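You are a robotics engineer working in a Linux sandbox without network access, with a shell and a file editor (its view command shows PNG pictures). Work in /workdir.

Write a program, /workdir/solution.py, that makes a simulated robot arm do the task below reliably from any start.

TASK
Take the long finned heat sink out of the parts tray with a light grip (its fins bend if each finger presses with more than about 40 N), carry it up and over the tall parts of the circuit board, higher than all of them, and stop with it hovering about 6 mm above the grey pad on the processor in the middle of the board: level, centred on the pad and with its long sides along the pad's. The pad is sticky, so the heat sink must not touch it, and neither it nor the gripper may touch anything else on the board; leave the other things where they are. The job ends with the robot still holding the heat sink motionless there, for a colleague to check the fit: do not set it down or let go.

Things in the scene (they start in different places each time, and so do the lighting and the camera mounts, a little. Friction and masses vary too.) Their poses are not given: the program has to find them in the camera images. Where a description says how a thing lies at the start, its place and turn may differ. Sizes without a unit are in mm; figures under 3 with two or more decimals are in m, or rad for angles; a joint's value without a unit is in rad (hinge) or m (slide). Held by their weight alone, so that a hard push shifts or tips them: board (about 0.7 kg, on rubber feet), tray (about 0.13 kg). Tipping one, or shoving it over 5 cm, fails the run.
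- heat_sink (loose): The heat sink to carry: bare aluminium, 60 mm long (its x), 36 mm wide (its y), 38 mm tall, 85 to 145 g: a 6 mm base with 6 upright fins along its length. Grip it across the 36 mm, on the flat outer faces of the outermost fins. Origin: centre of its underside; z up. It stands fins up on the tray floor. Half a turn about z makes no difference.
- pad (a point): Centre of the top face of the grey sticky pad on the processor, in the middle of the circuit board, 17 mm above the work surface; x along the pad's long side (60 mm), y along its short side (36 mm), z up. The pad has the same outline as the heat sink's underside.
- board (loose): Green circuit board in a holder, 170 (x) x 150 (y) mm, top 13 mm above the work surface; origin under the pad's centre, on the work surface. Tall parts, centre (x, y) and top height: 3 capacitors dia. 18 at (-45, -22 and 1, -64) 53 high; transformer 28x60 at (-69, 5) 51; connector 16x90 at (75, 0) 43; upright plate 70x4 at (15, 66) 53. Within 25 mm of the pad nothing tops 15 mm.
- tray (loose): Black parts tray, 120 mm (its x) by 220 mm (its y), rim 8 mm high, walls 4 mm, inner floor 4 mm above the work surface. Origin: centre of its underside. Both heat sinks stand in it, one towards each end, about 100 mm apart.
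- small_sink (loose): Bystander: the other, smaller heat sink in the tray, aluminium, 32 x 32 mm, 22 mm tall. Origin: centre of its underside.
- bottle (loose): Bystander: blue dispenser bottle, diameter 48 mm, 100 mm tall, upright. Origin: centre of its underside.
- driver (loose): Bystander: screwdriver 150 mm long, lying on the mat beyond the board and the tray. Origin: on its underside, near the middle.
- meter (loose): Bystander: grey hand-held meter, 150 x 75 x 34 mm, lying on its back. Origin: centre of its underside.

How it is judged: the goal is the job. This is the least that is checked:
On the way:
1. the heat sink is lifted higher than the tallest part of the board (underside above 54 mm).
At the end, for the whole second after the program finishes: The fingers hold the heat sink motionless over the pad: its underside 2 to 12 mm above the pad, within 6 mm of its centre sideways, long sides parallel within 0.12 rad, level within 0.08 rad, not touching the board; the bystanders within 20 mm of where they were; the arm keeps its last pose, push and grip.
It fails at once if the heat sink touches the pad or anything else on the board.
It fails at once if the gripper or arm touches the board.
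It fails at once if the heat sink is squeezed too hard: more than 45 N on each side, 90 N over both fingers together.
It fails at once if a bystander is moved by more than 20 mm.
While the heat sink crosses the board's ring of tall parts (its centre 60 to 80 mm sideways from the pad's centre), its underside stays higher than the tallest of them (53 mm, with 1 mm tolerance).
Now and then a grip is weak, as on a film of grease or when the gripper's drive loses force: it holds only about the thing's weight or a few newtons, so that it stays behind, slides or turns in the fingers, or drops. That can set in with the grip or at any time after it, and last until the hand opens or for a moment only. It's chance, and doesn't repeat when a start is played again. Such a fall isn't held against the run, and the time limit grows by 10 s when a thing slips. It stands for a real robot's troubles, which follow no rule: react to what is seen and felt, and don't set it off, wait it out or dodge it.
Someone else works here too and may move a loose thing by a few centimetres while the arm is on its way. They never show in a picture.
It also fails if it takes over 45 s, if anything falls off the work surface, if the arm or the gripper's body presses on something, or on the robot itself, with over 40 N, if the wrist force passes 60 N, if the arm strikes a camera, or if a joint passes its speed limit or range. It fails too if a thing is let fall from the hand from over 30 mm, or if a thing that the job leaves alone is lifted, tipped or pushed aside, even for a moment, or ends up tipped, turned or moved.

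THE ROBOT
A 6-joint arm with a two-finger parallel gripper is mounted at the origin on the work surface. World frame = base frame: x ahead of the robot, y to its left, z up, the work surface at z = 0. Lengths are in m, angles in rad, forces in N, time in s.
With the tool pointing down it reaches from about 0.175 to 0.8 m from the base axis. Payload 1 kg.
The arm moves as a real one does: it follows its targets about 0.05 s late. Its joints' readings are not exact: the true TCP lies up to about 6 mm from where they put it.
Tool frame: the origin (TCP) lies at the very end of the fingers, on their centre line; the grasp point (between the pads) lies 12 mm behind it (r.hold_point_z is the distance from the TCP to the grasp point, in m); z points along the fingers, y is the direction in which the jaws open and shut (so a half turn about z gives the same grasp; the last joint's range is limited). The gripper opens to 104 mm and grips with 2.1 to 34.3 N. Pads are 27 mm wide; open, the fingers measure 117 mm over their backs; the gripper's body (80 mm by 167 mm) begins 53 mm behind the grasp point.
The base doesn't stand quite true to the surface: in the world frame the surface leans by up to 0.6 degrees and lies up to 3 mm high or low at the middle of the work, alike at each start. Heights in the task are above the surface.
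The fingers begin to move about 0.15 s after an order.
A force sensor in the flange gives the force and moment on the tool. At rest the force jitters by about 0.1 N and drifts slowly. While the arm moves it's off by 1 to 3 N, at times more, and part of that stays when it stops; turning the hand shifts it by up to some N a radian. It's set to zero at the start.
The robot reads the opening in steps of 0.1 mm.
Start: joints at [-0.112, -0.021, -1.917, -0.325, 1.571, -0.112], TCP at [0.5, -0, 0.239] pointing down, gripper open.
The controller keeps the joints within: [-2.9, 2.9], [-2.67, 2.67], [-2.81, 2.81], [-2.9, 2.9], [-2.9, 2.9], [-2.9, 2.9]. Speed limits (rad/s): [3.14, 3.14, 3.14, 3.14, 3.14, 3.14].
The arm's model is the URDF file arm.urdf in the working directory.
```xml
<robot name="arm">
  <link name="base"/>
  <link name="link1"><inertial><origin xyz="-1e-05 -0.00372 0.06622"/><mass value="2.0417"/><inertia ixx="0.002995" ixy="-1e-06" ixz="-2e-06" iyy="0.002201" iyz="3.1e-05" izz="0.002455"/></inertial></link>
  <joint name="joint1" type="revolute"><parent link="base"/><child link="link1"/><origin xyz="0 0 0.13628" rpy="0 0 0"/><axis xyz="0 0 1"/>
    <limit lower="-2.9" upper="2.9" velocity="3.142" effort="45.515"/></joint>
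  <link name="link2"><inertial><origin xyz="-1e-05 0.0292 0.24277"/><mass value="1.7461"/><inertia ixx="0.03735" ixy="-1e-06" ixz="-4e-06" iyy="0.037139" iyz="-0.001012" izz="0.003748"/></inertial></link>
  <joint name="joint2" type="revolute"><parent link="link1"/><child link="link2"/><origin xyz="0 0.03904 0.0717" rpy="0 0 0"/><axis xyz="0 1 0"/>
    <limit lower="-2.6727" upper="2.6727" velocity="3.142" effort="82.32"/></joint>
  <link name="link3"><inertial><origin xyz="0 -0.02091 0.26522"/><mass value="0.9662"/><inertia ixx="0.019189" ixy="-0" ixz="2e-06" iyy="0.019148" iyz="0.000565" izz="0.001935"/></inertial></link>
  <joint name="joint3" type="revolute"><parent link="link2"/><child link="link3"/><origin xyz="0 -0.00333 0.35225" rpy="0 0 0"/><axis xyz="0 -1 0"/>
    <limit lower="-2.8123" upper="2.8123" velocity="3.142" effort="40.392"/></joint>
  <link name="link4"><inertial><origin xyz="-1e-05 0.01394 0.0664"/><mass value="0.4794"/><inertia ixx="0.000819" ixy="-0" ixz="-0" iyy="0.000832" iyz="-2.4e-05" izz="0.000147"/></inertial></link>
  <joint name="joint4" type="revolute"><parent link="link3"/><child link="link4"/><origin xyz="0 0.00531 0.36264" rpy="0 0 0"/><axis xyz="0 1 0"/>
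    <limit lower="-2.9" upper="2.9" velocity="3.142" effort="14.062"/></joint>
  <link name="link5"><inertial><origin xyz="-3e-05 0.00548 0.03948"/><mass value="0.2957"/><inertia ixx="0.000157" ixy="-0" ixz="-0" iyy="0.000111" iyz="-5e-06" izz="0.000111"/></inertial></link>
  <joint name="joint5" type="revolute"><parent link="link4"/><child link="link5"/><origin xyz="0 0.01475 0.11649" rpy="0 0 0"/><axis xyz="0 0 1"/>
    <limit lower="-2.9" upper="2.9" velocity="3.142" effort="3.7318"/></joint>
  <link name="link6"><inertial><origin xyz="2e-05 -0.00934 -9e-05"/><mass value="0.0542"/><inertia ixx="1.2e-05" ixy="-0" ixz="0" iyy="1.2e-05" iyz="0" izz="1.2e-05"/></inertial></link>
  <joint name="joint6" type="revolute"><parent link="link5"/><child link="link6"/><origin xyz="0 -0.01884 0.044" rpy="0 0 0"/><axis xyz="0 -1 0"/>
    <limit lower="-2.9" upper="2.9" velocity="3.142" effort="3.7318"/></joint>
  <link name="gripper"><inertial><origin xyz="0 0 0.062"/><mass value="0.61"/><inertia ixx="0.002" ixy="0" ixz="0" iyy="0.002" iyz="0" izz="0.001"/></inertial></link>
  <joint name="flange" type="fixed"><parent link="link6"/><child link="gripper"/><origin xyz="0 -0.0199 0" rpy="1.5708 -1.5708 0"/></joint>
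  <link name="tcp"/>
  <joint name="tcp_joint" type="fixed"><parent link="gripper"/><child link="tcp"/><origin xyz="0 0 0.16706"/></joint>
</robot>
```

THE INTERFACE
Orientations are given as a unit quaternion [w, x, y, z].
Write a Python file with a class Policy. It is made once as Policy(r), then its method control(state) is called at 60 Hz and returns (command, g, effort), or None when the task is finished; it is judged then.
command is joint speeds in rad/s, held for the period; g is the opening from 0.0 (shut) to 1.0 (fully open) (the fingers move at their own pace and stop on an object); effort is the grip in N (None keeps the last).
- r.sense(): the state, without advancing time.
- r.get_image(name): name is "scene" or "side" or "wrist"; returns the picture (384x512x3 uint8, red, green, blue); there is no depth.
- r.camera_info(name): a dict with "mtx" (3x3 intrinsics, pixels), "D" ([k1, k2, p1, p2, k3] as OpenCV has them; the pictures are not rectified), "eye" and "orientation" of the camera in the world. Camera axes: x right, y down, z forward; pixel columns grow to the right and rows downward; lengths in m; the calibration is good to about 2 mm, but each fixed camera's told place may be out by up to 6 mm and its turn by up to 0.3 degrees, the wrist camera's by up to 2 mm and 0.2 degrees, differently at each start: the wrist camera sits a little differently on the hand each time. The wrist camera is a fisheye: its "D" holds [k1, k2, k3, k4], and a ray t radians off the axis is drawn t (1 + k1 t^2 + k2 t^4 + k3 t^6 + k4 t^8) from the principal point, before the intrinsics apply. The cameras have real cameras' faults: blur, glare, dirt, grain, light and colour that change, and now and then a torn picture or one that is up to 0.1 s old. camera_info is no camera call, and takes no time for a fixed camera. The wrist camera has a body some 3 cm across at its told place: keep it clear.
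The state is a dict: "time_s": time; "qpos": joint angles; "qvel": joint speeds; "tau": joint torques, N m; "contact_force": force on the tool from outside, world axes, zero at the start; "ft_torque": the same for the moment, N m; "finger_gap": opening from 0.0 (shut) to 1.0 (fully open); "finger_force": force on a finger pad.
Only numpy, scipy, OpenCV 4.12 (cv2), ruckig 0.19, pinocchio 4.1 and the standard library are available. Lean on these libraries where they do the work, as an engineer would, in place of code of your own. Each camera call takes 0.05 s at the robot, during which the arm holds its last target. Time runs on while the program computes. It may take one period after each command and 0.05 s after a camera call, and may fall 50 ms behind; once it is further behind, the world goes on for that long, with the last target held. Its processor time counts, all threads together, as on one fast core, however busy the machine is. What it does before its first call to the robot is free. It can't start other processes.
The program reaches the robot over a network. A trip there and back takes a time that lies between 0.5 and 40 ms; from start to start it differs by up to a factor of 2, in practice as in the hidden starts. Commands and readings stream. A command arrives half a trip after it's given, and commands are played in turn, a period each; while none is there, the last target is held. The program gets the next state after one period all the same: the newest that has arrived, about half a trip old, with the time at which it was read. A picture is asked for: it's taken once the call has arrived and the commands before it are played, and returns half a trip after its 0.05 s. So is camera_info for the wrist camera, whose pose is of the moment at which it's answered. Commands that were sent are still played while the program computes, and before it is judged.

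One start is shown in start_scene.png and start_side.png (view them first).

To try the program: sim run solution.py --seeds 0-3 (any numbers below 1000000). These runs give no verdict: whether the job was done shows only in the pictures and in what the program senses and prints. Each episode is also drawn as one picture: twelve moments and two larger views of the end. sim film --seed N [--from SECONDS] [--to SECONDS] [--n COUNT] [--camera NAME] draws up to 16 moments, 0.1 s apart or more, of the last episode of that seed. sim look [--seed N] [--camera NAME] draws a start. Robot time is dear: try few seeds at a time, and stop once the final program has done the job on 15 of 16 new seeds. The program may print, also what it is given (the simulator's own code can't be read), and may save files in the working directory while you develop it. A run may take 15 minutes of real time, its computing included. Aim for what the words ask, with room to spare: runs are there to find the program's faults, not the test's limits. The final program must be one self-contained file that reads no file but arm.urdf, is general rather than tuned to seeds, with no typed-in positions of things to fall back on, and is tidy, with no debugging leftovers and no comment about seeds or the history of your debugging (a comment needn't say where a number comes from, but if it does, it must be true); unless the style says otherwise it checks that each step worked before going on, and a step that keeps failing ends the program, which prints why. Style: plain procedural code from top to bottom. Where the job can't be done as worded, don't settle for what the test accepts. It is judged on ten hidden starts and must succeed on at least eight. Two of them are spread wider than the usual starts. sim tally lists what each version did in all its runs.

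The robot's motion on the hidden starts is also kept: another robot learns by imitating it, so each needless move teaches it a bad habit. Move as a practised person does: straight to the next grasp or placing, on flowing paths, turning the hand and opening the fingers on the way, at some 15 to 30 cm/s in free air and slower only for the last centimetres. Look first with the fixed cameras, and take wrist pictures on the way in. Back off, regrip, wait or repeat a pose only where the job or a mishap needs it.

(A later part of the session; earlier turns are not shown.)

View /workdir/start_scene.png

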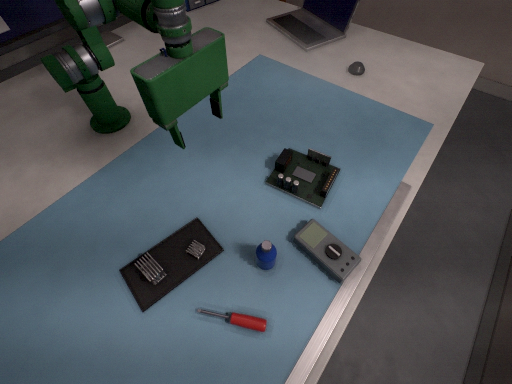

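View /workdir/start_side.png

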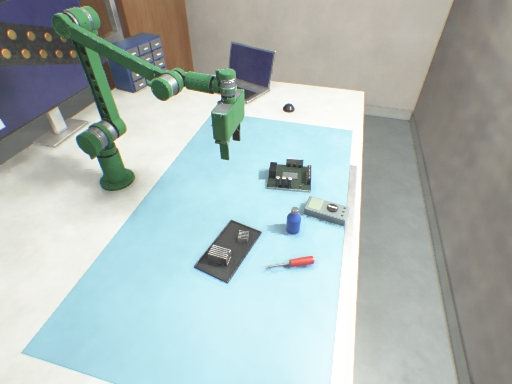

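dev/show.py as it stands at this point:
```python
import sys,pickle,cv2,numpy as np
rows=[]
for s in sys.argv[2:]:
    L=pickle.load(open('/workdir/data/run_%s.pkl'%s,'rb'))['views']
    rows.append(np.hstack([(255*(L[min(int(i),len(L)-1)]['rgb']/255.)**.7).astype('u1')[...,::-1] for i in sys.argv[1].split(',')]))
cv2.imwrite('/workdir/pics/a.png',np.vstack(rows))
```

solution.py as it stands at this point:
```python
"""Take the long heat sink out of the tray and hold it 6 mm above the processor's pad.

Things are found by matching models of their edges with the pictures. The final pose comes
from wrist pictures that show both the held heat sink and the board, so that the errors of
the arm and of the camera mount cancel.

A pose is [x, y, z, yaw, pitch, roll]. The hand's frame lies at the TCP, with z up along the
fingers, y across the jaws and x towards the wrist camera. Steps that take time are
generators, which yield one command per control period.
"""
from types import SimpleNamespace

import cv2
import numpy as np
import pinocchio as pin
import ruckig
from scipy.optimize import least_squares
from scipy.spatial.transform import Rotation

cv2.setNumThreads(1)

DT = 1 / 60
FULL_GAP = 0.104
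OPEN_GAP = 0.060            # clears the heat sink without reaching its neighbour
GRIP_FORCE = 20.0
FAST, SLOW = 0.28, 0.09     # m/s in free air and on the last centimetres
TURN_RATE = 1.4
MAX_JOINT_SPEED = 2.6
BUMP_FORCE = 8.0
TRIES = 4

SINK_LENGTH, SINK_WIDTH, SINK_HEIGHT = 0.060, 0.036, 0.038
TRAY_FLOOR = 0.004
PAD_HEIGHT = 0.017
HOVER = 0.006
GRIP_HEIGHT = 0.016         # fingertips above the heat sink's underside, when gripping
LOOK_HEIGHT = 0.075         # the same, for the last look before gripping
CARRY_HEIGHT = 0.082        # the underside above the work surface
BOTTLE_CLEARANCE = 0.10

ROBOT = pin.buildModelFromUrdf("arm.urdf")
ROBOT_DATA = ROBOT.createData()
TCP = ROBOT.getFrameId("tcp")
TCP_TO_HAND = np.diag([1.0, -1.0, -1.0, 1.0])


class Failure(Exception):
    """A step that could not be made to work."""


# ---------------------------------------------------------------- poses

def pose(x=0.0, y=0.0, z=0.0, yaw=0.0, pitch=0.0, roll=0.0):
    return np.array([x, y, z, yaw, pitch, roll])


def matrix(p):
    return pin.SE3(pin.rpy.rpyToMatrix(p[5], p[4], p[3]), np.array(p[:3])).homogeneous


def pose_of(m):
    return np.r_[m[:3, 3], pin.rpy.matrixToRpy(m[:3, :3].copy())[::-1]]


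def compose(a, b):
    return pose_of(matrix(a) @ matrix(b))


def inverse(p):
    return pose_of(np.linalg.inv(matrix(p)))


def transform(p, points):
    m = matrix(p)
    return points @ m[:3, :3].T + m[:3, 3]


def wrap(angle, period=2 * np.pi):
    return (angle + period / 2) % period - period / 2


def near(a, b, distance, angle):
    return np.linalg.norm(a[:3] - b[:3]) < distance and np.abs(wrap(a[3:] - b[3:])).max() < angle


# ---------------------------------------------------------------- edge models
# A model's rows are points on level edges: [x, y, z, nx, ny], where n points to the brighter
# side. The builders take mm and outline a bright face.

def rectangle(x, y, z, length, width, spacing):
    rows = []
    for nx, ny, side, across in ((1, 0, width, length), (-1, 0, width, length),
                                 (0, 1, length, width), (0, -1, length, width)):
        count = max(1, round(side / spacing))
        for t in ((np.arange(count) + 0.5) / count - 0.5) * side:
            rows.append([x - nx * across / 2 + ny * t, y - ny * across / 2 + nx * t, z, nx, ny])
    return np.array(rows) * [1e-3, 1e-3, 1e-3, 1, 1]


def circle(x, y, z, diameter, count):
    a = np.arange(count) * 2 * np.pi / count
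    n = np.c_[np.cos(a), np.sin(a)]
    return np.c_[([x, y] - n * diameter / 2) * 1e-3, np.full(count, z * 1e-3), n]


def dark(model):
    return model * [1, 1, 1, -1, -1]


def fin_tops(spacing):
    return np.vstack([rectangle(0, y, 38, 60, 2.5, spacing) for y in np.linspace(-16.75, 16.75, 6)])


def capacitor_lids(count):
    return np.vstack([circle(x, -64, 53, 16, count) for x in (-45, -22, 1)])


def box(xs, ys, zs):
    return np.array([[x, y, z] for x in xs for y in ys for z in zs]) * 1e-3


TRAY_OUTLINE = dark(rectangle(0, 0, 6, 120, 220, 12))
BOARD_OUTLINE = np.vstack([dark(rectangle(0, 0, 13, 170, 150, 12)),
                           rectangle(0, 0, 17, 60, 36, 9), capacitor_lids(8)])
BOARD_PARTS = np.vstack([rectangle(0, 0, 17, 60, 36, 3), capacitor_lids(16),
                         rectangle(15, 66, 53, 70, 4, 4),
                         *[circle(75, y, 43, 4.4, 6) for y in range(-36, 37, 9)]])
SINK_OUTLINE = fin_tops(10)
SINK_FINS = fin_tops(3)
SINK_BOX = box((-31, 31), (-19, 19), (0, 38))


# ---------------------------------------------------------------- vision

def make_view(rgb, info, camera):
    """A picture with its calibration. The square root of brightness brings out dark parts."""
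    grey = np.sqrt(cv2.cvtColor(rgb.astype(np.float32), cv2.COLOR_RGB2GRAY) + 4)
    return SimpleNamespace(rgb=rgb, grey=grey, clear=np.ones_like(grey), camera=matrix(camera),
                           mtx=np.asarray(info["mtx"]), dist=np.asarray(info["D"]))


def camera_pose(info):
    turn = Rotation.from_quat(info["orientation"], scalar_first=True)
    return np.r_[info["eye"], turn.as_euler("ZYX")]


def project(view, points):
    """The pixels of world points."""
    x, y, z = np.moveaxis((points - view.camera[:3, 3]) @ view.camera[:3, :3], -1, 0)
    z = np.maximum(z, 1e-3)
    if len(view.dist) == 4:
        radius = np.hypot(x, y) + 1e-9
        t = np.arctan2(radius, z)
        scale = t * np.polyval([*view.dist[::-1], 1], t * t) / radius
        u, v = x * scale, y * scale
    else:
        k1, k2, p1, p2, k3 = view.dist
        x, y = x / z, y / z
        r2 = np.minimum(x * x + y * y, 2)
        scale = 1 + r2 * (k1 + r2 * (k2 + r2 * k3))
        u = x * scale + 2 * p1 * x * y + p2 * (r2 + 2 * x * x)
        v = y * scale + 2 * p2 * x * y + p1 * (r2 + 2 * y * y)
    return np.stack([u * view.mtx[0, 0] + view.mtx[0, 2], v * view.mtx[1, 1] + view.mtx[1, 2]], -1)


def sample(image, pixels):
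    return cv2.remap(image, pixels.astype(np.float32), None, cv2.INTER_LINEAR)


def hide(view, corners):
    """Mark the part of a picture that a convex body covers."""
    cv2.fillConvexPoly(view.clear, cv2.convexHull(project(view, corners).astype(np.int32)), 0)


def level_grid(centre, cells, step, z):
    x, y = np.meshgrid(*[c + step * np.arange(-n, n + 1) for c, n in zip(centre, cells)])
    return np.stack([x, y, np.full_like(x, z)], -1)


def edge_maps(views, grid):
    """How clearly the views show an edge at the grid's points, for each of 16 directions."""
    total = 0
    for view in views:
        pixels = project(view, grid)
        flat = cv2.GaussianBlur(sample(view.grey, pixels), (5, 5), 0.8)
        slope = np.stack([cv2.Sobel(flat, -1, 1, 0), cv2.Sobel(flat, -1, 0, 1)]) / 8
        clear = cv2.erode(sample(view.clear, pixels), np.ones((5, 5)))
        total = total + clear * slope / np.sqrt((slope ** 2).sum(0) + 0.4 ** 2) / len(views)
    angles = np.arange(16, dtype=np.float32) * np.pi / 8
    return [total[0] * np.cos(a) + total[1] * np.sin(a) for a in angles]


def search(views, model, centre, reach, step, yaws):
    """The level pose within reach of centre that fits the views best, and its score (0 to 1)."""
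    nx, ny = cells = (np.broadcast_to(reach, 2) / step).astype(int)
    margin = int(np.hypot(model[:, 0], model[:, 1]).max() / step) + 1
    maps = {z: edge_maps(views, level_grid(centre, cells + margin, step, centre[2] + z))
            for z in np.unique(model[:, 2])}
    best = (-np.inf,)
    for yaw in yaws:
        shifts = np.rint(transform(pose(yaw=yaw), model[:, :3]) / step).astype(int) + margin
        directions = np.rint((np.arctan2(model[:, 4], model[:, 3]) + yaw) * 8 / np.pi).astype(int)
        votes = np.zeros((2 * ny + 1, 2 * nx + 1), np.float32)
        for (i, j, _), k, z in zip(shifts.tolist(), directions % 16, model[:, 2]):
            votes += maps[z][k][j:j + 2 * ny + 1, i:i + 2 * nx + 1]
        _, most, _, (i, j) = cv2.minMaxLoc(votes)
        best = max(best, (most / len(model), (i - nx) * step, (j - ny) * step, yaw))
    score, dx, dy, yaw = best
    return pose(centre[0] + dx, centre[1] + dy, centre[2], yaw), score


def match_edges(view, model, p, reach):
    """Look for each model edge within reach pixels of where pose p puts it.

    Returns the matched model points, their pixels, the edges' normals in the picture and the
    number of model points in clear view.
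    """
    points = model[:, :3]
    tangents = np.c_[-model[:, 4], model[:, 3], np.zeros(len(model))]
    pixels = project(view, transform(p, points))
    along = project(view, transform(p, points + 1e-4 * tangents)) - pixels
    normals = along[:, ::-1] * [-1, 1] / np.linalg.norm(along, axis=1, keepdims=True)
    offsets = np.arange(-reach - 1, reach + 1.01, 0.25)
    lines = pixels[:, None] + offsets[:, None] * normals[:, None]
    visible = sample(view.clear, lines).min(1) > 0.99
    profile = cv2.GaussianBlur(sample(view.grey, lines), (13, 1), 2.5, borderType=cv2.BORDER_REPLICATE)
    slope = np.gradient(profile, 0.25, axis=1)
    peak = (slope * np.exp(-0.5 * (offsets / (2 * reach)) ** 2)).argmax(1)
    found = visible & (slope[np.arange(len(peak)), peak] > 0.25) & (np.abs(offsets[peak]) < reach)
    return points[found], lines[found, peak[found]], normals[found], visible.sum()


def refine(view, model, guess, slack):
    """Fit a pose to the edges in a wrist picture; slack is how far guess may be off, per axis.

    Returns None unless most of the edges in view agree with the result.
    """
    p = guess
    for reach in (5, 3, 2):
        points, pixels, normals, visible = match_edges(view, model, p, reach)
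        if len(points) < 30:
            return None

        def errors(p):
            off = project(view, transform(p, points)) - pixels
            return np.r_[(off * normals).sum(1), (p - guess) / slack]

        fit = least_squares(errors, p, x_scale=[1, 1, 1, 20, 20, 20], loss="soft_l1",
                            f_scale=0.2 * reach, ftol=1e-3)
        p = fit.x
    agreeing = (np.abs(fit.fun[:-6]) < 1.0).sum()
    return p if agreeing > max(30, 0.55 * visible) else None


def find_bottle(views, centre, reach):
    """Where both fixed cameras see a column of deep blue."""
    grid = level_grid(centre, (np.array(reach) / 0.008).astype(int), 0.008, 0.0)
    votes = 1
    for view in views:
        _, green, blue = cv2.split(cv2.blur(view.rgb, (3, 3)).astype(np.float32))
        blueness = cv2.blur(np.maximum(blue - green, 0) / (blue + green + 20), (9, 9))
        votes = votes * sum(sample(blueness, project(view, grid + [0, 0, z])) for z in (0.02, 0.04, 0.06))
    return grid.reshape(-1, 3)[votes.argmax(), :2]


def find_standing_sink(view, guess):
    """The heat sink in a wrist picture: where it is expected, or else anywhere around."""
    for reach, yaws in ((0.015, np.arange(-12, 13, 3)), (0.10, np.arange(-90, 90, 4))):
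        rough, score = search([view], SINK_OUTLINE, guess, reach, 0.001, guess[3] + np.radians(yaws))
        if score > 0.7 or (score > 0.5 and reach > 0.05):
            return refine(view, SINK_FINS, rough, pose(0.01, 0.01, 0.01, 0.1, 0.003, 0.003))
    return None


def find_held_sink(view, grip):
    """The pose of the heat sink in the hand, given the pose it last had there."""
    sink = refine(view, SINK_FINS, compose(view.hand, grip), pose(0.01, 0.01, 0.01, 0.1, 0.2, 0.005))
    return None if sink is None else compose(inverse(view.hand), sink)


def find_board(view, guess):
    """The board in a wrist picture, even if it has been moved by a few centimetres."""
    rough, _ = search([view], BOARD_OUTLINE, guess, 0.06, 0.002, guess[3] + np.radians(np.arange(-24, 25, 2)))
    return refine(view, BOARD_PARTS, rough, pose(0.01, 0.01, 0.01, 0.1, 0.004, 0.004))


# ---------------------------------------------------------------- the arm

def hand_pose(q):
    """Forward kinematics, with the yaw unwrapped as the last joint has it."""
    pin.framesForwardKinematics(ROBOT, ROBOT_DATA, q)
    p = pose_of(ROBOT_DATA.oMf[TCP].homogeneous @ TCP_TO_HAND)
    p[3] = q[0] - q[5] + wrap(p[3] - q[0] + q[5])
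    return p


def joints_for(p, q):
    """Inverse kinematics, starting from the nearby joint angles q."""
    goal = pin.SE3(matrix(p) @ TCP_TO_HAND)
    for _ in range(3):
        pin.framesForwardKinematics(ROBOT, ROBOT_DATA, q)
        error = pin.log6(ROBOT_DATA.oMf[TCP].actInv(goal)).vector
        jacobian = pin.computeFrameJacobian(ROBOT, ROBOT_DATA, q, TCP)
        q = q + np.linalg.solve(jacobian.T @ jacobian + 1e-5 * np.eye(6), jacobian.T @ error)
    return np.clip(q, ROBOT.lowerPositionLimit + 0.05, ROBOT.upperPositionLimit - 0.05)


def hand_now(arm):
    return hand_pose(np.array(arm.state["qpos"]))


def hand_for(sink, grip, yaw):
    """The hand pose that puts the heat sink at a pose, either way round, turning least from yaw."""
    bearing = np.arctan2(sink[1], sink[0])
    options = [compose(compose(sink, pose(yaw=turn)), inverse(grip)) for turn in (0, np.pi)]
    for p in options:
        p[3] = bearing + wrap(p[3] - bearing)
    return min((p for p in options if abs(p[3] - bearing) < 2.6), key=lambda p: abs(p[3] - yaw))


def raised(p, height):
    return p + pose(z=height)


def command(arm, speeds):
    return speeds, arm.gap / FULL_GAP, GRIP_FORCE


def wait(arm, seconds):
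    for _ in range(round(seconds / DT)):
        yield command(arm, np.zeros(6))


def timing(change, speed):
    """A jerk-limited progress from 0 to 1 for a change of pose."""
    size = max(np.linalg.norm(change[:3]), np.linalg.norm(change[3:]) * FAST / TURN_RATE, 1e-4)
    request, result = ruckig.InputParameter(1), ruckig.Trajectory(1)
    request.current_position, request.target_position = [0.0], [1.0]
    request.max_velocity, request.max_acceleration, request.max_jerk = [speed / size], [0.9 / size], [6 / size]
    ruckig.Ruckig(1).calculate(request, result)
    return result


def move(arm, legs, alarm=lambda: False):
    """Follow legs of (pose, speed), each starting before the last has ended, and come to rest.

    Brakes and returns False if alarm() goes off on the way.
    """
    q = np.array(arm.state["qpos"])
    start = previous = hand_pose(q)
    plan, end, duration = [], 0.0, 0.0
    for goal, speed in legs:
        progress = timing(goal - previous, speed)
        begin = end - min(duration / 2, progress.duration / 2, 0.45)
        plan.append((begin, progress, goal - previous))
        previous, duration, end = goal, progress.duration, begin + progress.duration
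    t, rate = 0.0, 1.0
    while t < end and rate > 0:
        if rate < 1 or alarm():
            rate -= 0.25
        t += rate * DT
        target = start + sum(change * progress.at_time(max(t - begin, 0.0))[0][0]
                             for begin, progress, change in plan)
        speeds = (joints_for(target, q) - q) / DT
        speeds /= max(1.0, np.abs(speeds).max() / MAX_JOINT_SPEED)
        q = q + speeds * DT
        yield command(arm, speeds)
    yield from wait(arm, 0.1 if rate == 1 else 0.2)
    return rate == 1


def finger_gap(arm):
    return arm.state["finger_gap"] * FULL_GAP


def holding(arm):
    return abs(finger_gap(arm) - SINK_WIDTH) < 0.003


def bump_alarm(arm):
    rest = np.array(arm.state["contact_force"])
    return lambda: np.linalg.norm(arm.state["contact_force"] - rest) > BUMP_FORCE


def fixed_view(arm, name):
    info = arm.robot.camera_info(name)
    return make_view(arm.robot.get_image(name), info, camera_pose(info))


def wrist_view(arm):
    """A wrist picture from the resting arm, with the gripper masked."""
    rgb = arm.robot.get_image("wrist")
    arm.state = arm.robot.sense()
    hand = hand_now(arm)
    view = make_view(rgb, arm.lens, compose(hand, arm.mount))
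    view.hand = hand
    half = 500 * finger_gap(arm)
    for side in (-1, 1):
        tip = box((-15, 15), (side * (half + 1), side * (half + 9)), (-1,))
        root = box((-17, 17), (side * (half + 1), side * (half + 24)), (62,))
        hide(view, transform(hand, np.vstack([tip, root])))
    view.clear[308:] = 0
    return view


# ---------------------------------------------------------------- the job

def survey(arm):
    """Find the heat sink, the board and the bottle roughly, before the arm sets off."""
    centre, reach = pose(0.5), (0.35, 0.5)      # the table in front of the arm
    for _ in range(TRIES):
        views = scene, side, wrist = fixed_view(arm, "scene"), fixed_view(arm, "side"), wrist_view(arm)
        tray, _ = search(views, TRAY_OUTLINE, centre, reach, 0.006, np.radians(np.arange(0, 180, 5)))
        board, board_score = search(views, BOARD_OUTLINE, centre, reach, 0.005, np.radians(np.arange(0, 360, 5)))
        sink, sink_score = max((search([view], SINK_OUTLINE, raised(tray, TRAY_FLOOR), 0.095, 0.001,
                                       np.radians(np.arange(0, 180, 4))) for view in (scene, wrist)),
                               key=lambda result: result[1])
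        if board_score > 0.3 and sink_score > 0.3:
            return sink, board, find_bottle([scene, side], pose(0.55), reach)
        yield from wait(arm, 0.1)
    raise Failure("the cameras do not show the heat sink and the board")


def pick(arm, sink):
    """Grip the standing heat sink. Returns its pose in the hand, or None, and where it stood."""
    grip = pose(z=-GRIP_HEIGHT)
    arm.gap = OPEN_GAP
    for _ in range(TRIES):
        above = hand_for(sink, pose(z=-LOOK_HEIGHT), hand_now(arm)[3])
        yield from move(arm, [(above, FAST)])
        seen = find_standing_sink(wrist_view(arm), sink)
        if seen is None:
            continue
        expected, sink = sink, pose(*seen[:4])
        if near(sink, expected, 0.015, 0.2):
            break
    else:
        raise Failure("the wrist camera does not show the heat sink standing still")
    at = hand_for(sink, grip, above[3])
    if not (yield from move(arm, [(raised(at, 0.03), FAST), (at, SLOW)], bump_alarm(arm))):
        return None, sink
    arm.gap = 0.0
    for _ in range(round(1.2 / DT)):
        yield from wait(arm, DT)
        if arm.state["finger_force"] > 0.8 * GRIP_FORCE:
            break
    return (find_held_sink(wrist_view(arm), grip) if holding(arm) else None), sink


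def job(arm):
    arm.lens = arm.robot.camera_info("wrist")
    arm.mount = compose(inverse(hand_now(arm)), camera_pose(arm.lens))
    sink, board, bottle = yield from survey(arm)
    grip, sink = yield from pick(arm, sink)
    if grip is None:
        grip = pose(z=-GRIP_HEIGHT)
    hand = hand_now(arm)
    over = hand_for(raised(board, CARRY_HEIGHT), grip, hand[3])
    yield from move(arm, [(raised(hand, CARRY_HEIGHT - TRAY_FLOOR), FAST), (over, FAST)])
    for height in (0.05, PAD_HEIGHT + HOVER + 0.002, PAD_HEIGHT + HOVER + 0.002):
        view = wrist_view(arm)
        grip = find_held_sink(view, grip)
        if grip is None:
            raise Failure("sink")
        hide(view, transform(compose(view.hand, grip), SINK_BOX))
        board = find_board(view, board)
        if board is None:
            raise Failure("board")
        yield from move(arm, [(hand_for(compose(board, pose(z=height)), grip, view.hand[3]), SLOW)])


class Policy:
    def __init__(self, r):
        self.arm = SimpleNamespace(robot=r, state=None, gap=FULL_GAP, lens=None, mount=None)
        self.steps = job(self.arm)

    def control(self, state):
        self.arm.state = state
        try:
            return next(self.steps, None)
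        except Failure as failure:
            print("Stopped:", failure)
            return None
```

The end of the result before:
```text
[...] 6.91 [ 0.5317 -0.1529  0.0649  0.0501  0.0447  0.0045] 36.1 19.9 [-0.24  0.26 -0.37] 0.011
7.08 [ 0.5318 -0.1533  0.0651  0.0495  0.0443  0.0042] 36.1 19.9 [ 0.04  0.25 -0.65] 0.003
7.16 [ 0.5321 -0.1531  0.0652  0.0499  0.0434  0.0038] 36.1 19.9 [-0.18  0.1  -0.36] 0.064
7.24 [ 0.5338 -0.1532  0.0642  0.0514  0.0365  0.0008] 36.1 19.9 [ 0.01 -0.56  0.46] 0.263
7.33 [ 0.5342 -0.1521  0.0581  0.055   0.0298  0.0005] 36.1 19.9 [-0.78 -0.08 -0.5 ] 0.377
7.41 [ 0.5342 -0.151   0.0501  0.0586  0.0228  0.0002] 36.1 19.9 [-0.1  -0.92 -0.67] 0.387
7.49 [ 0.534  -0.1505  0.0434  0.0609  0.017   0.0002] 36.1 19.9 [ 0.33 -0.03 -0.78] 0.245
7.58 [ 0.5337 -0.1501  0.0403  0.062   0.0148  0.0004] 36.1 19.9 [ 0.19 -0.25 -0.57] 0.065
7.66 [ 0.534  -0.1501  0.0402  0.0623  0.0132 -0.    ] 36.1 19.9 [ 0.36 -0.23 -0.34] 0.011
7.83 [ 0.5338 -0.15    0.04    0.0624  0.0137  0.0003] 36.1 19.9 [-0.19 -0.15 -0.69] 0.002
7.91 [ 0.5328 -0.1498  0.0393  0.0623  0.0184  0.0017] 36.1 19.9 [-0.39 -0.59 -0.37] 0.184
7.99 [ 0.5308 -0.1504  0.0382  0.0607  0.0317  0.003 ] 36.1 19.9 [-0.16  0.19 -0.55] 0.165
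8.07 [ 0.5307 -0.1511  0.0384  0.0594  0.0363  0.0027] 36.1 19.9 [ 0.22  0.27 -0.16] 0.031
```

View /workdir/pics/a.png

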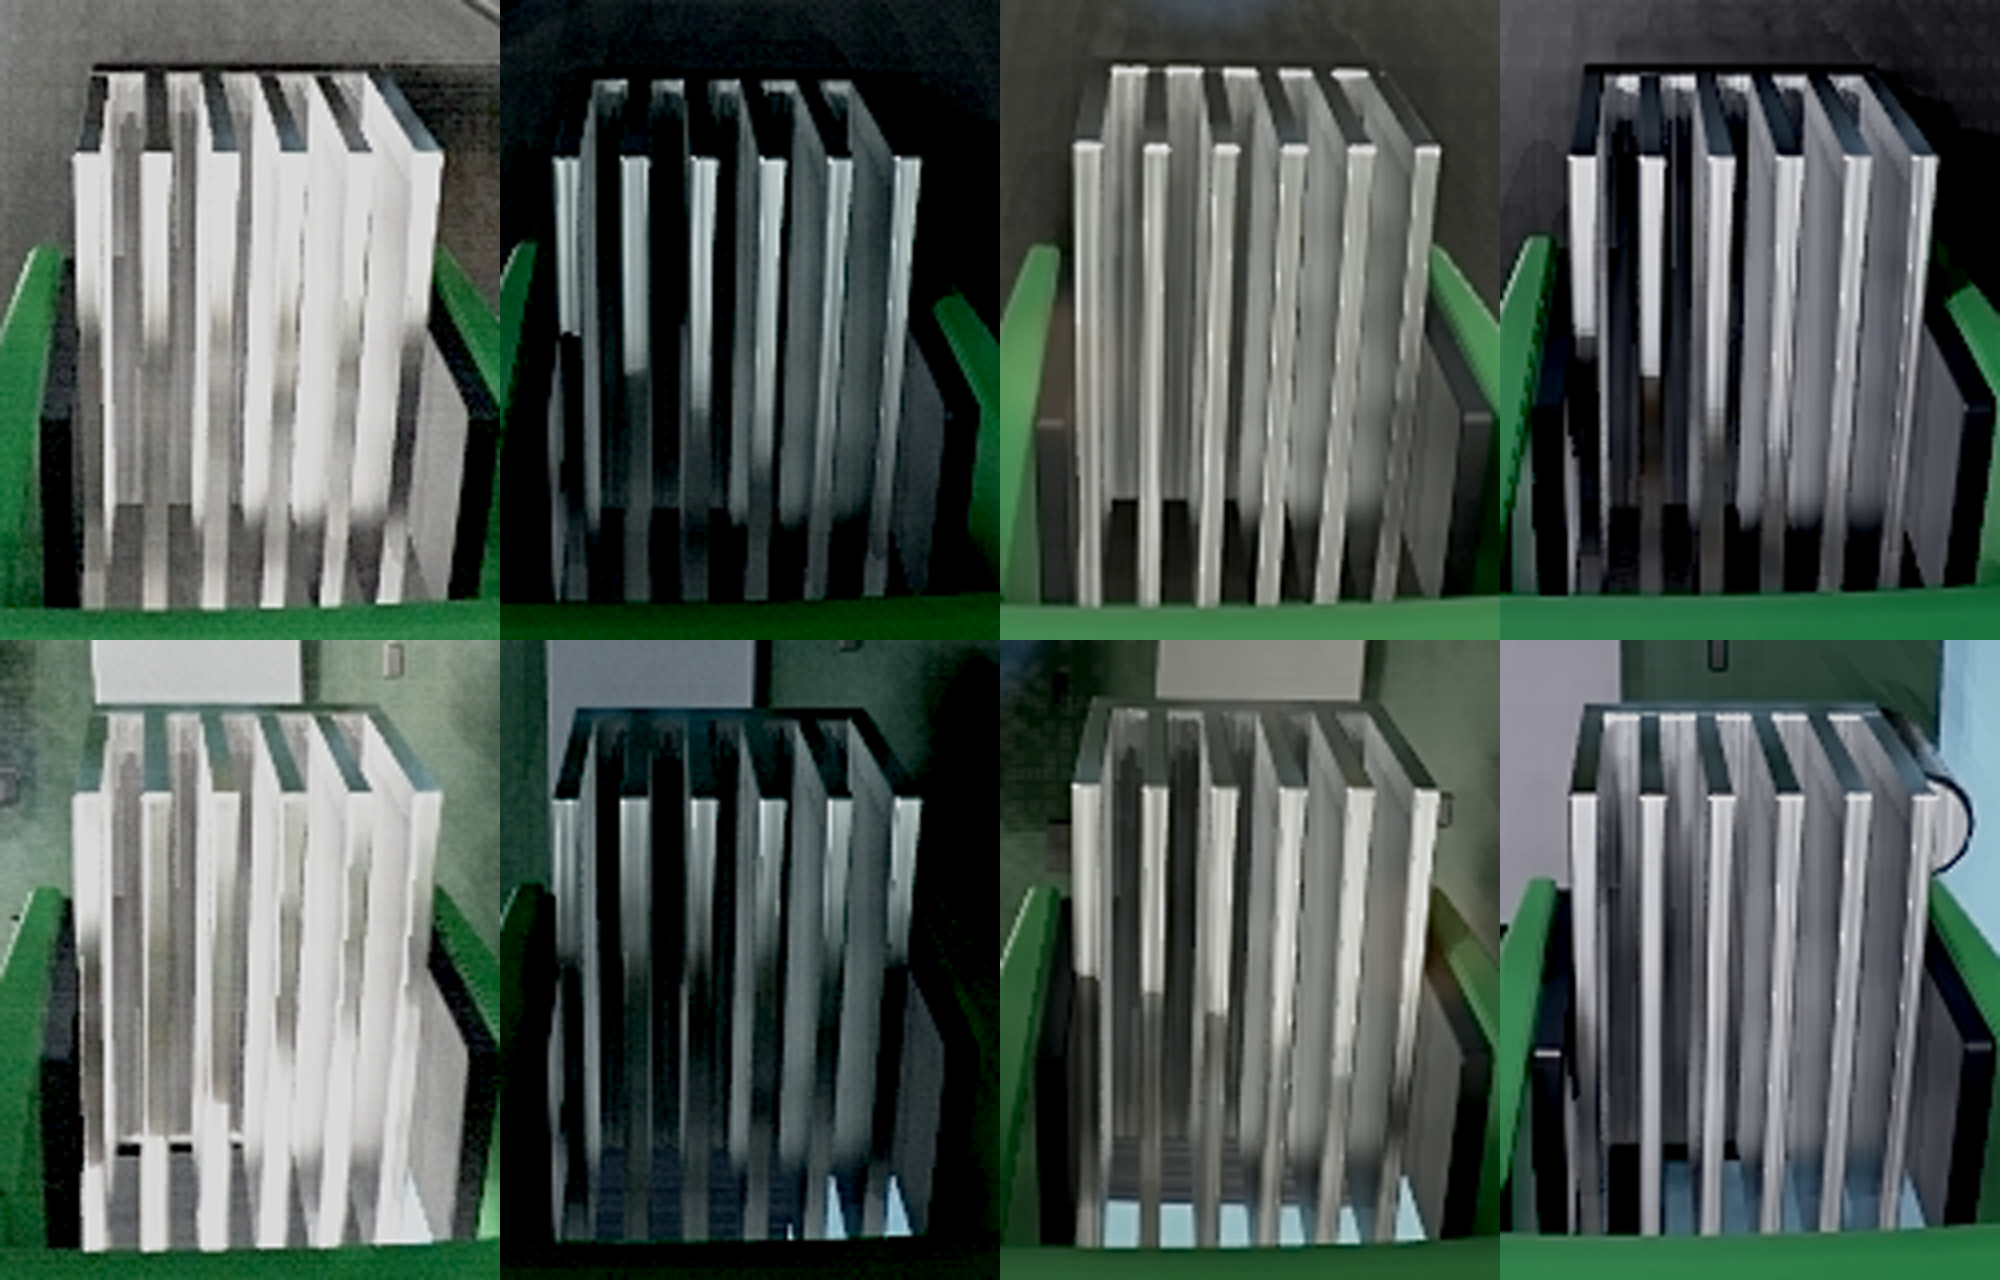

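```bash
cd /workdir; python3 - <<'E'
import re
s=open('solution.py').read()
def sub(a,b,new):
    global s
    i=s.index(a); j=s.index(b,i); s=s[:i]+new+s[j:]
sub("# A model's rows","def fin_tops",'''# A model's rows are a point on an edge and the edge's direction. Seen from above, the brighter
# side is on the right. The builders take mm, and the shapes outline a bright level face.

def line(a, b, spacing):
    a, b = np.array(a, float), np.array(b, float)
    length = np.linalg.norm(b - a)
    count = max(1, round(length / spacing))
    return np.array([[*(a + (b - a) * (i + 0.5) / count) * 1e-3, *(b - a) / length] for i in range(count)])


def rectangle(x, y, z, length, width, spacing):
    corners = [(x + i * length / 2, y + j * width / 2, z) for i, j in ((1, 1), (1, -1), (-1, -1), (-1, 1))]
    return np.vstack([line(corners[i - 1], corners[i], spacing) for i in range(4)])


def circle(x, y, z, diameter, count):
    a = np.arange(count) * 2 * np.pi / count
    points = [x, y, z] + diameter / 2 * np.c_[np.cos(a), np.sin(a), 0 * a]
    return np.c_[points * 1e-3, np.sin(a), -np.cos(a), 0 * a]


def dark(model):
    return model * [1, 1, 1, -1, -1, -1]


''')
s=s.replace("rectangle(0, y, 38, 60, 2.5, spacing) for y in np.linspace(-16.75, 16.75, 6)","rectangle(0, y, 38, 60, FIN, spacing) for y in FIN_CENTRES")
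s=s.replace("TRAY_OUTLINE = dark","FIN = 2.4\nFIN_CENTRES = np.linspace(-18 + FIN / 2, 18 - FIN / 2, 6)\nTRAY_OUTLINE = dark")
s=s.replace("SINK_BOX =",'''FIN_TIPS = np.vstack([line((30, y + 0.7, 38), (30, y - 0.7, 38), 0.3) for y in FIN_CENTRES])
HELD_SINK = np.vstack([
    fin_tops(4), FIN_TIPS,
    *[line((30, y + side, 10), (30, y + side, 35), 5) for y in FIN_CENTRES for side in (-FIN / 2, FIN / 2)],
    *[line((x, y + 2, 6), (x, y + 4, 6), 0.5) for y in FIN_CENTRES[2:5] for x in (-30, 30)]])
SINK_BOX =''')
s=s.replace("np.arctan2(model[:, 4], model[:, 3]) + yaw","np.arctan2(-model[:, 3], model[:, 4]) + yaw")
s=s.replace("def match_edges(view, model, p, reach):","def match_edges(view, model, p, reach, any_contrast=False):")
s=s.replace('''    points = model[:, :3]
    tangents = np.c_[-model[:, 4], model[:, 3], np.zeros(len(model))]
''','''    points, tangents = model[:, :3], model[:, 3:]
''')
s=s.replace("    peak = (slope","    if any_contrast:\n        slope = np.abs(slope)\n    peak = (slope")
s=s.replace("def refine(view, model, guess, slack):","def refine(view, model, guess, slack, reaches=(5, 3, 2), any_contrast=False):").replace("for reach in (5, 3, 2):","for reach in reaches:").replace("match_edges(view, model, p, reach)\n","match_edges(view, model, p, reach, any_contrast)\n")
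sub("def find_held_sink","def find_board",'''def find_held_sink(view, grip):
    """The pose of the heat sink in the hand, or None if it is no longer close to grip."""
    sink = refine(view, HELD_SINK, compose(view.hand, grip), pose(0.01, 0.01, 0.01, 0.02, 0.1, 0.005),
                  reaches=(3, 2, 2), any_contrast=True)
    if sink is None:
        return None
    points, pixels, _, _ = match_edges(view, FIN_TIPS, sink, 6)
    in_place = np.linalg.norm(project(view, transform(sink, points)) - pixels, axis=1) < 1.5
    return compose(inverse(view.hand), sink) if in_place.sum() >= len(FIN_TIPS) / 2 else None


''')
open('solution.py','w').write(s)
E
cat > dev/off.py <<'E'
import sys,pickle,cv2,numpy as np
sys.path.insert(0,'/workdir')
import solution as S
from solution import *
np.set_printoptions(precision=2,suppress=True,linewidth=200)
def load(s): return pickle.load(open('/workdir/data/run_%s.pkl'%s,'rb'))
def view(d):
    info={'mtx':d['mtx'],'D':d['dist']}
    if d['hand'] is None: return make_view(d['rgb'],info,pose_of(d['camera']))
    arm=SimpleNamespace(robot=SimpleNamespace(get_image=lambda n:d['rgb'],sense=lambda:d['state']),lens=info,mount=compose(inverse(d['hand']),pose_of(d['camera'])),state=d['state'])
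    return wrist_view(arm)
def draw(v,model,p,k=2):
    im=(255*(v.rgb/255.)**.7*(.6+.4*v.clear[...,None])).astype('u1')[...,::-1]; im=cv2.resize(im,None,fx=k,fy=k,interpolation=cv2.INTER_CUBIC)
    for u in project(v,transform(p,model[:,:3])): cv2.circle(im,tuple(np.rint((u+.5)*k-.5).astype(int).tolist()),1,(0,0,255),-1)
    return im
def mm(p): return None if p is None else p*1e3
E
python3 - <<'E'
import sys; sys.path.insert(0,'dev')
from off import *
for s in range(4):
    L=load(s); st=find_standing_sink(view(L['views'][3]),L['calls'][0][2][0]); print(s,'pred',mm(compose(inverse(L['views'][4]['hand']),st)))
    for d in L['views'][4:]:
        print('   ',mm(find_held_sink(view(d),pose(z=-.016))))
    q=L['states'][0][0]['qpos'].copy(); k=3
    for st,o in L['states']:
        if k<len(L['views']) and st['time_s']>L['views'][k]['t']+.01:
            print('      track',mm(L['views'][k]['hand']-hand_pose(q))); k+=1
        if o: q=q+o[0]/60
E
```

```text
0 pred [  0.29   0.8  -16.13   5.8   -0.69   2.47]
    None
    None
      track [ 1.03  0.62  1.57  2.44 -4.72 -3.94]
      track [ 1.28 -0.23  1.44 -3.96 -4.05 -6.31]
1 pred [ -0.48  -0.04 -16.06   0.99  -0.77   0.47]
    [ -0.62   0.22 -16.13   0.66  -5.56  -6.07]
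    [ -0.43  -0.03 -15.81   4.67  -9.01 -13.2 ]
    [ -0.5    0.12 -15.87   0.56  -8.41 -10.11]
      track [ 1.08 -0.75  1.63  0.68  1.16 -5.68]
      track [ 1.17 -0.39  1.41  0.04  2.01 -6.26]
      track [ 1.6  -0.47  1.49 -3.18 -3.59 -5.87]
2 pred [  0.79   0.39 -16.07   4.36   0.23   0.8 ]
    None
    None
    None
    None
      track [ 0.79  0.91  1.68  2.54 -0.85 -5.58]
      track [ 1.23  0.02  1.43 -1.94 -0.81 -6.26]
      track [ 1.43  0.19  1.67 -0.08 -6.02 -2.81]
      track [ 0.8  -2.05  1.49 -2.76 -5.41 -4.08]
      track [ 1.84 -0.51  2.07  0.78 -6.48 -4.95]
3 pred [   0.43   -0.48  -15.71 3140.86    2.41   -1.35]
    [  0.15  -1.04 -15.62  -0.32 -14.63   1.53]
    [  0.38  -0.85 -15.56  -2.13 -14.64   5.73]
    [  0.27  -0.88 -15.77  -0.56 -12.83   6.73]
    [  0.25  -0.85 -15.83  -0.84 -12.65   7.5 ]
      track [ 1.19 -1.17  1.98 -0.33 -6.95 -2.77]
      track [ 0.86 -0.73  1.23  0.28 -4.65 -4.26]
      track [ 1.15 -0.81  1.53 -2.44 -5.03 -3.75]
      track [ 0.85  1.12  1.46  1.62 -5.66 -3.37]
      track [ 1.56 -0.92  1.19 -2.01 -5.37 -2.88]
```

```bash
cd /workdir; sed -i 's/0.55 \* visible/0.4 * visible/' solution.py; python3 - <<'E'
import sys; sys.path.insert(0,'dev')
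from off import *
rows=[]
for s in range(4):
    L=load(s);r=[]
    for d in L['views'][4:6]:
        v=view(d); g=pose(0.0005,0,-.016)
        p=refine(v, HELD_SINK, compose(v.hand, g), pose(0.01, 0.01, 0.01, 0.02, 0.1, 0.005),(3,2,2),True)
        if p is None: p=compose(v.hand,g); print('none')
        P,px,n,vis=match_edges(v,HELD_SINK,p,2,True); e=((project(v,transform(p,P))-px)*n).sum(1)
        P2,px2,_,_=match_edges(v,FIN_TIPS,p,6)
        print(s,mm(compose(inverse(v.hand),p)),len(HELD_SINK),vis,len(P),(abs(e)<1).sum(),(project(v,transform(p,P2))-px2)[:,1][::2])
        r.append(draw(v,HELD_SINK,p,4)[660:1300,880:1380])
    rows.append(np.vstack(r))
cv2.imwrite('pics/a.png',np.hstack(rows))
E
```

View /workdir/pics/a.png

```text
0 [  0.06   0.62 -16.2   -0.68   8.7   -8.52] 306 228 142 118 [ 5.5   3.75  1.5   2.25  5.    0.25 -2.25  4.75]
none
0 [  0.5   0.  -16.    0.    0.   -0. ] 306 235 121 54 [ 1.75 -0.75 -1.75  2.   -1.75  5.25  2.   -1.75 -1.75 -2.5  -1.75 -2.75 -2.  ]
1 [ -0.6    0.26 -16.09   0.71  -5.37  -4.95] 306 233 209 197 [ 0.    0.    0.   -0.25 -0.25 -0.25 -0.25 -0.25  0.25  0.    0.25  0.25  0.5  -0.25  0.25]
1 [ -0.17   0.31 -16.35   3.32  16.18  -3.41] 306 236 197 150 [-3.75 -4.   -4.   -4.   -4.   -4.25 -4.   -4.   -4.   -4.   -3.75 -3.5  -3.5  -4.   -4.  ]
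2 [  1.06  -0.54 -15.9   50.3   -6.25  -4.11] 306 240 170 119 [ 3.25  1.75 -1.25  3.    3.75]
2 [  0.67  -0.43 -17.38  51.12 -11.44  -0.89] 306 241 160 110 [ 5.49  3.5   0.5   5.49 -5.24 -0.25]
3 [  0.14  -1.05 -15.6   -0.38 -14.29   1.48] 306 234 223 216 [ 0.    0.    0.    0.    0.    0.    0.    0.    0.    0.    0.    0.   -0.25  0.    0.  ]
3 [  0.36  -0.88 -15.64  -1.46 -15.09   5.57] 306 233 227 223 [-0.25 -0.25  3.25  0.25  0.25  0.25  0.    0.    0.   -0.25 -0.25  0.   -0.25  0.25  0.25]
```

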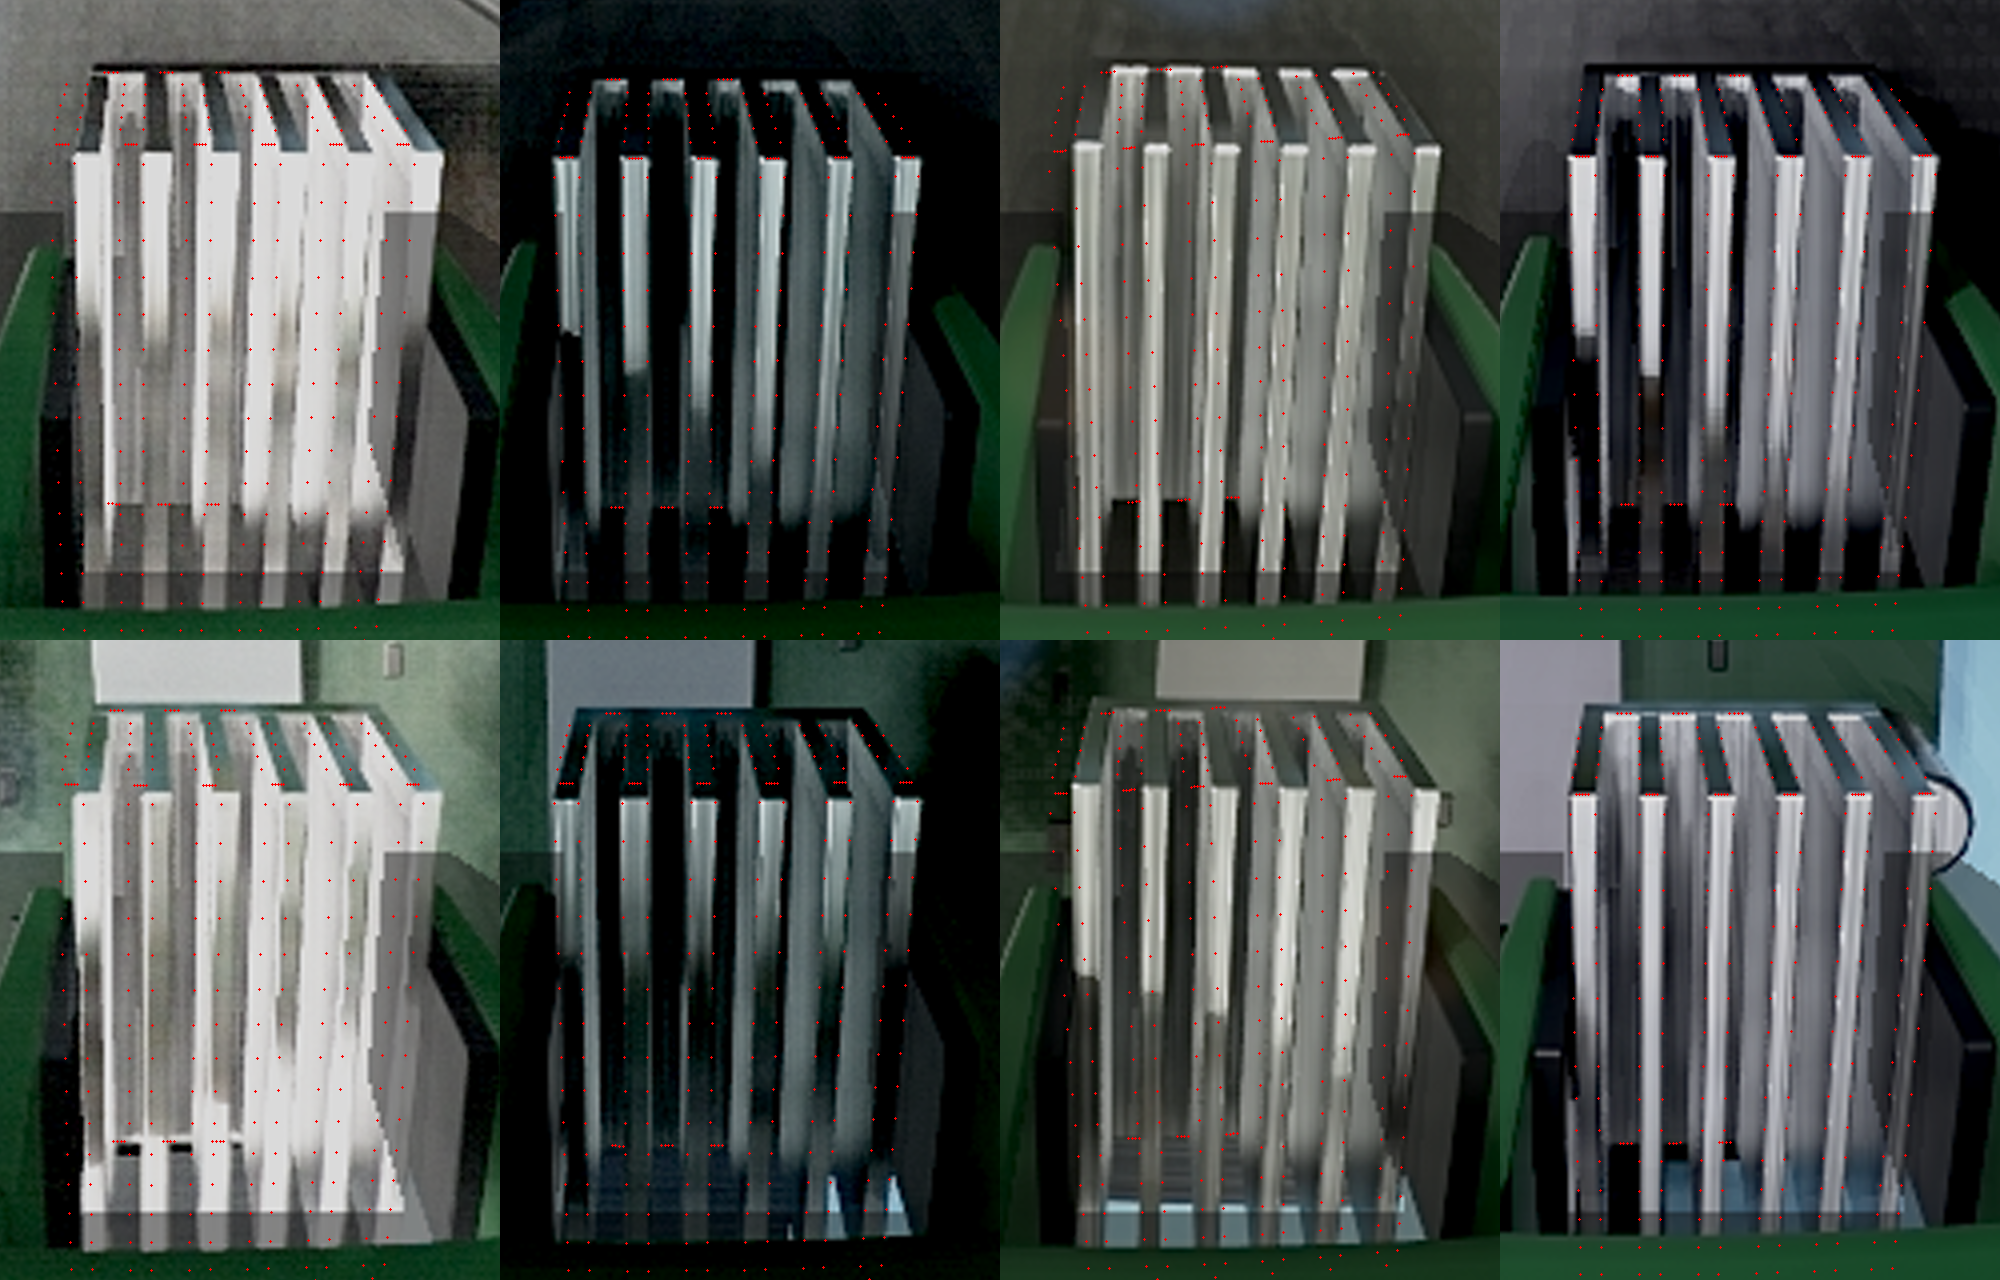

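```bash
cd /workdir; python3 - <<'E'
s=open('solution.py').read()
def sub(a,b,new):
    global s
    i=s.index(a); j=s.index(b,i); s=s[:i]+new+s[j:]
s=s.replace("HELD_SINK = np","FIN_FRONTS = np.vstack([FIN_TIPS, SINK_FINS[SINK_FINS[:, 0] > 0.02]])\nHELD_SINK = np")
s=s.replace('''    sink = refine(view, HELD_SINK, compose(view.hand, grip), pose(0.01, 0.01, 0.01, 0.02, 0.1, 0.005),
                  reaches=(3, 2, 2), any_contrast=True)
''','''    expected = compose(view.hand, grip)
    rough, _ = search([view], FIN_FRONTS, expected, 0.004, 0.0004, [expected[3]])
    sink = refine(view, HELD_SINK, rough, pose(0.01, 0.01, 0.01, 0.02, 0.1, 0.003), (3, 2, 2), True)
''')
sub("def pick(","class Policy",'''def release(arm):
    arm.gap = OPEN_GAP
    yield from wait(arm, 1.0, until=lambda: finger_gap(arm) > OPEN_GAP - 0.01)


def approach(arm, sink):
    """Bring the open hand above the heat sink. Returns its pose as the wrist camera sees it."""
    arm.gap = OPEN_GAP
    for _ in range(TRIES):
        yield from move(arm, [(hand_for(sink, pose(z=-LOOK_HEIGHT), hand_now(arm)[3]), FAST)])
        seen = find_standing_sink(wrist_view(arm), sink)
        if seen is not None:
            expected, sink = sink, level(seen)
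            if near(sink, expected, 0.03, 0.3):
                return sink
    raise Failure("the wrist camera does not show the heat sink standing fins up")


def grasp(arm, sink):
    """Go down and grip the heat sink. Returns its pose in the hand, or None if that went wrong."""
    grip = pose(z=-GRIP_HEIGHT)
    at = hand_for(sink, grip, hand_now(arm)[3])
    if not (yield from move(arm, [(raised(at, 0.035), FAST), (at, SLOW)], bump_alarm(arm))):
        return None
    arm.gap = 0.0
    yield from wait(arm, 1.0, until=lambda: firm(arm))
    for _ in range(TRIES):
        yield from wait(arm, 0.05)
        seen = find_held_sink(wrist_view(arm), grip)
        if not firm(arm):
            break
        if seen is not None:
            return level(seen)
    return None


def legs_across(start, goal, bottle):
    """Legs that rise to the goal's height and cross to it, bending round the bottle if need be."""
    top = np.r_[start[:2], goal[2], start[3:]]
    way = goal - top
    share = (bottle - top[:2]) @ way[:2] / (way[:2] @ way[:2] + 1e-9)
    bend = top + share * way
    away = bend[:2] - bottle
    if not 0 < share < 1 or np.linalg.norm(away) > BOTTLE_CLEARANCE:
        return [(top, FAST), (goal, FAST)]
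    bend[:2] = bottle + away * BOTTLE_CLEARANCE / np.linalg.norm(away)
    return [(top, FAST), (bend, FAST), (goal, FAST)]


def look_at_fit(arm, grip, board):
    """The board's pose from a wrist picture, or None if the heat sink has slipped in the hand."""
    slipped = 0
    for _ in range(TRIES):
        view = wrist_view(arm)
        seen = find_held_sink(view, grip)
        if seen is None or not near(seen, grip, 0.002, 0.04):
            slipped += 1
            if slipped == 2:
                return None
            continue
        hide(view, transform(compose(view.hand, grip), SINK_BOX))
        found = find_board(view, board)
        if found is not None:
            return found
    raise Failure("the wrist camera does not show the board")


def present(arm, grip, board, bottle):
    """Carry the heat sink over the tall parts and hover it. Returns False if the grip gives way."""
    hand = hand_now(arm)
    legs = legs_across(hand, hand_for(raised(board, CARRY_HEIGHT), grip, hand[3]), bottle)
    for _ in range(TRIES + 1):
        if not (yield from move(arm, legs, lambda: not firm(arm))):
            return False
        board = look_at_fit(arm, grip, board)
        if board is None or not firm(arm):
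            return False
        hand = hand_now(arm)
        goal = hand_for(level(compose(board, pose(z=PAD_HEIGHT + HOVER))), grip, hand[3])
        if near(hand, goal, 0.003, 0.03) and abs(hand[2] - goal[2]) < 0.0015:
            return True
        legs = [(goal, SLOW)]
        if hand[2] > goal[2] + 0.03:
            legs.insert(0, (raised(goal, 0.03), FAST))
    raise Failure("the heat sink does not settle over the pad")


def put_back(arm, sink, grip, bottle):
    """Stand a badly held heat sink where it was taken from, feeling for the floor."""
    hand = hand_now(arm)
    at = hand_for(sink, grip, hand[3])
    if np.linalg.norm(hand[:2] - at[:2]) > 0.01:
        legs = legs_across(hand, raised(at, CARRY_HEIGHT - sink[2]), bottle) + [(raised(at, 0.03), FAST)]
        if not (yield from move(arm, legs, lambda: not holding(arm))):
            return
    bumped = bump_alarm(arm)
    yield from move(arm, [(at, SLOW / 2)], lambda: bumped() or not holding(arm))


def job(arm):
    arm.lens = arm.robot.camera_info("wrist")
    arm.mount = compose(inverse(hand_now(arm)), camera_pose(arm.lens))
    sink, board, bottle = survey(arm)
    for _ in range(TRIES):
        sink = yield from approach(arm, sink)
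        grip = yield from grasp(arm, sink)
        if grip is None:
            print("The grip did not take.")
        elif (yield from present(arm, grip, board, bottle)):
            print("The heat sink hovers over the pad.")
            return
        else:
            print("The grip gave way.")
            if holding(arm):
                yield from put_back(arm, sink, grip, bottle)
            if not holding(arm):
                hand = hand_now(arm)
                sink = pose(hand[0], hand[1], sink[2], hand[3])
        yield from release(arm)
    raise Failure("the heat sink could not be gripped firmly")


''')
s=s.replace("        yield from wait(arm, 0.1)\n    raise Failure(\"the cameras","    raise Failure(\"the cameras")
s=s.replace('''def wait(arm, seconds):
    for _ in range(round(seconds / DT)):
''','''def wait(arm, seconds, until=lambda: False):
    for _ in range(round(seconds / DT)):
        if until():
            return
''')
s=s.replace('''def bump_alarm''','''def firm(arm):
    return holding(arm) and arm.state["finger_force"] > GRIP_FORCE / 2


def bump_alarm''')
s=s.replace('''def raised(p, height):
    return p + pose(z=height)


''','')
s=s.replace('''def wrap(''','''def raised(p, height):
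    return p + pose(z=height)


def level(p):
    return pose(*p[:4])


def wrap(''')
s=s.replace("[6 / size]","[4.5 / size]")
open('solution.py','w').write(s)
E
python3 - <<'E'
import sys; sys.path.insert(0,'dev')
from off import *
for s in range(4):
    L=load(s)
    for d in L['views'][4:]: print(s,mm(find_held_sink(view(d),pose(z=-.016))))
E
```

```text
0 [  0.22  -1.59 -15.9   -2.68  -8.89  -0.58]
0 [  0.21  -1.68 -15.9   -1.17  -9.12  -2.61]
1 [ -0.63   0.3  -16.16   0.32  -5.38  -3.79]
1 [  1.1    0.2  -17.39   4.78 -51.27  -5.2 ]
1 None
2 [  0.77  -1.25 -16.11 -11.76  -4.34  -2.3 ]
2 [  0.61  -1.53 -16.74  -7.82 -13.22  -6.91]
2 [  2.15  -1.5  -17.49  -4.87 -49.69  -5.23]
2 [  0.58  -1.64 -16.38  -8.76  -9.88 -11.47]
3 [  0.12  -1.05 -15.61  -0.55 -14.08   1.73]
3 [  0.33  -0.99 -15.72  -0.22 -14.82   3.35]
3 [  0.25  -1.   -15.78   0.62 -12.75   3.74]
3 [  0.24  -0.97 -15.9    0.31 -12.84   4.51]
```

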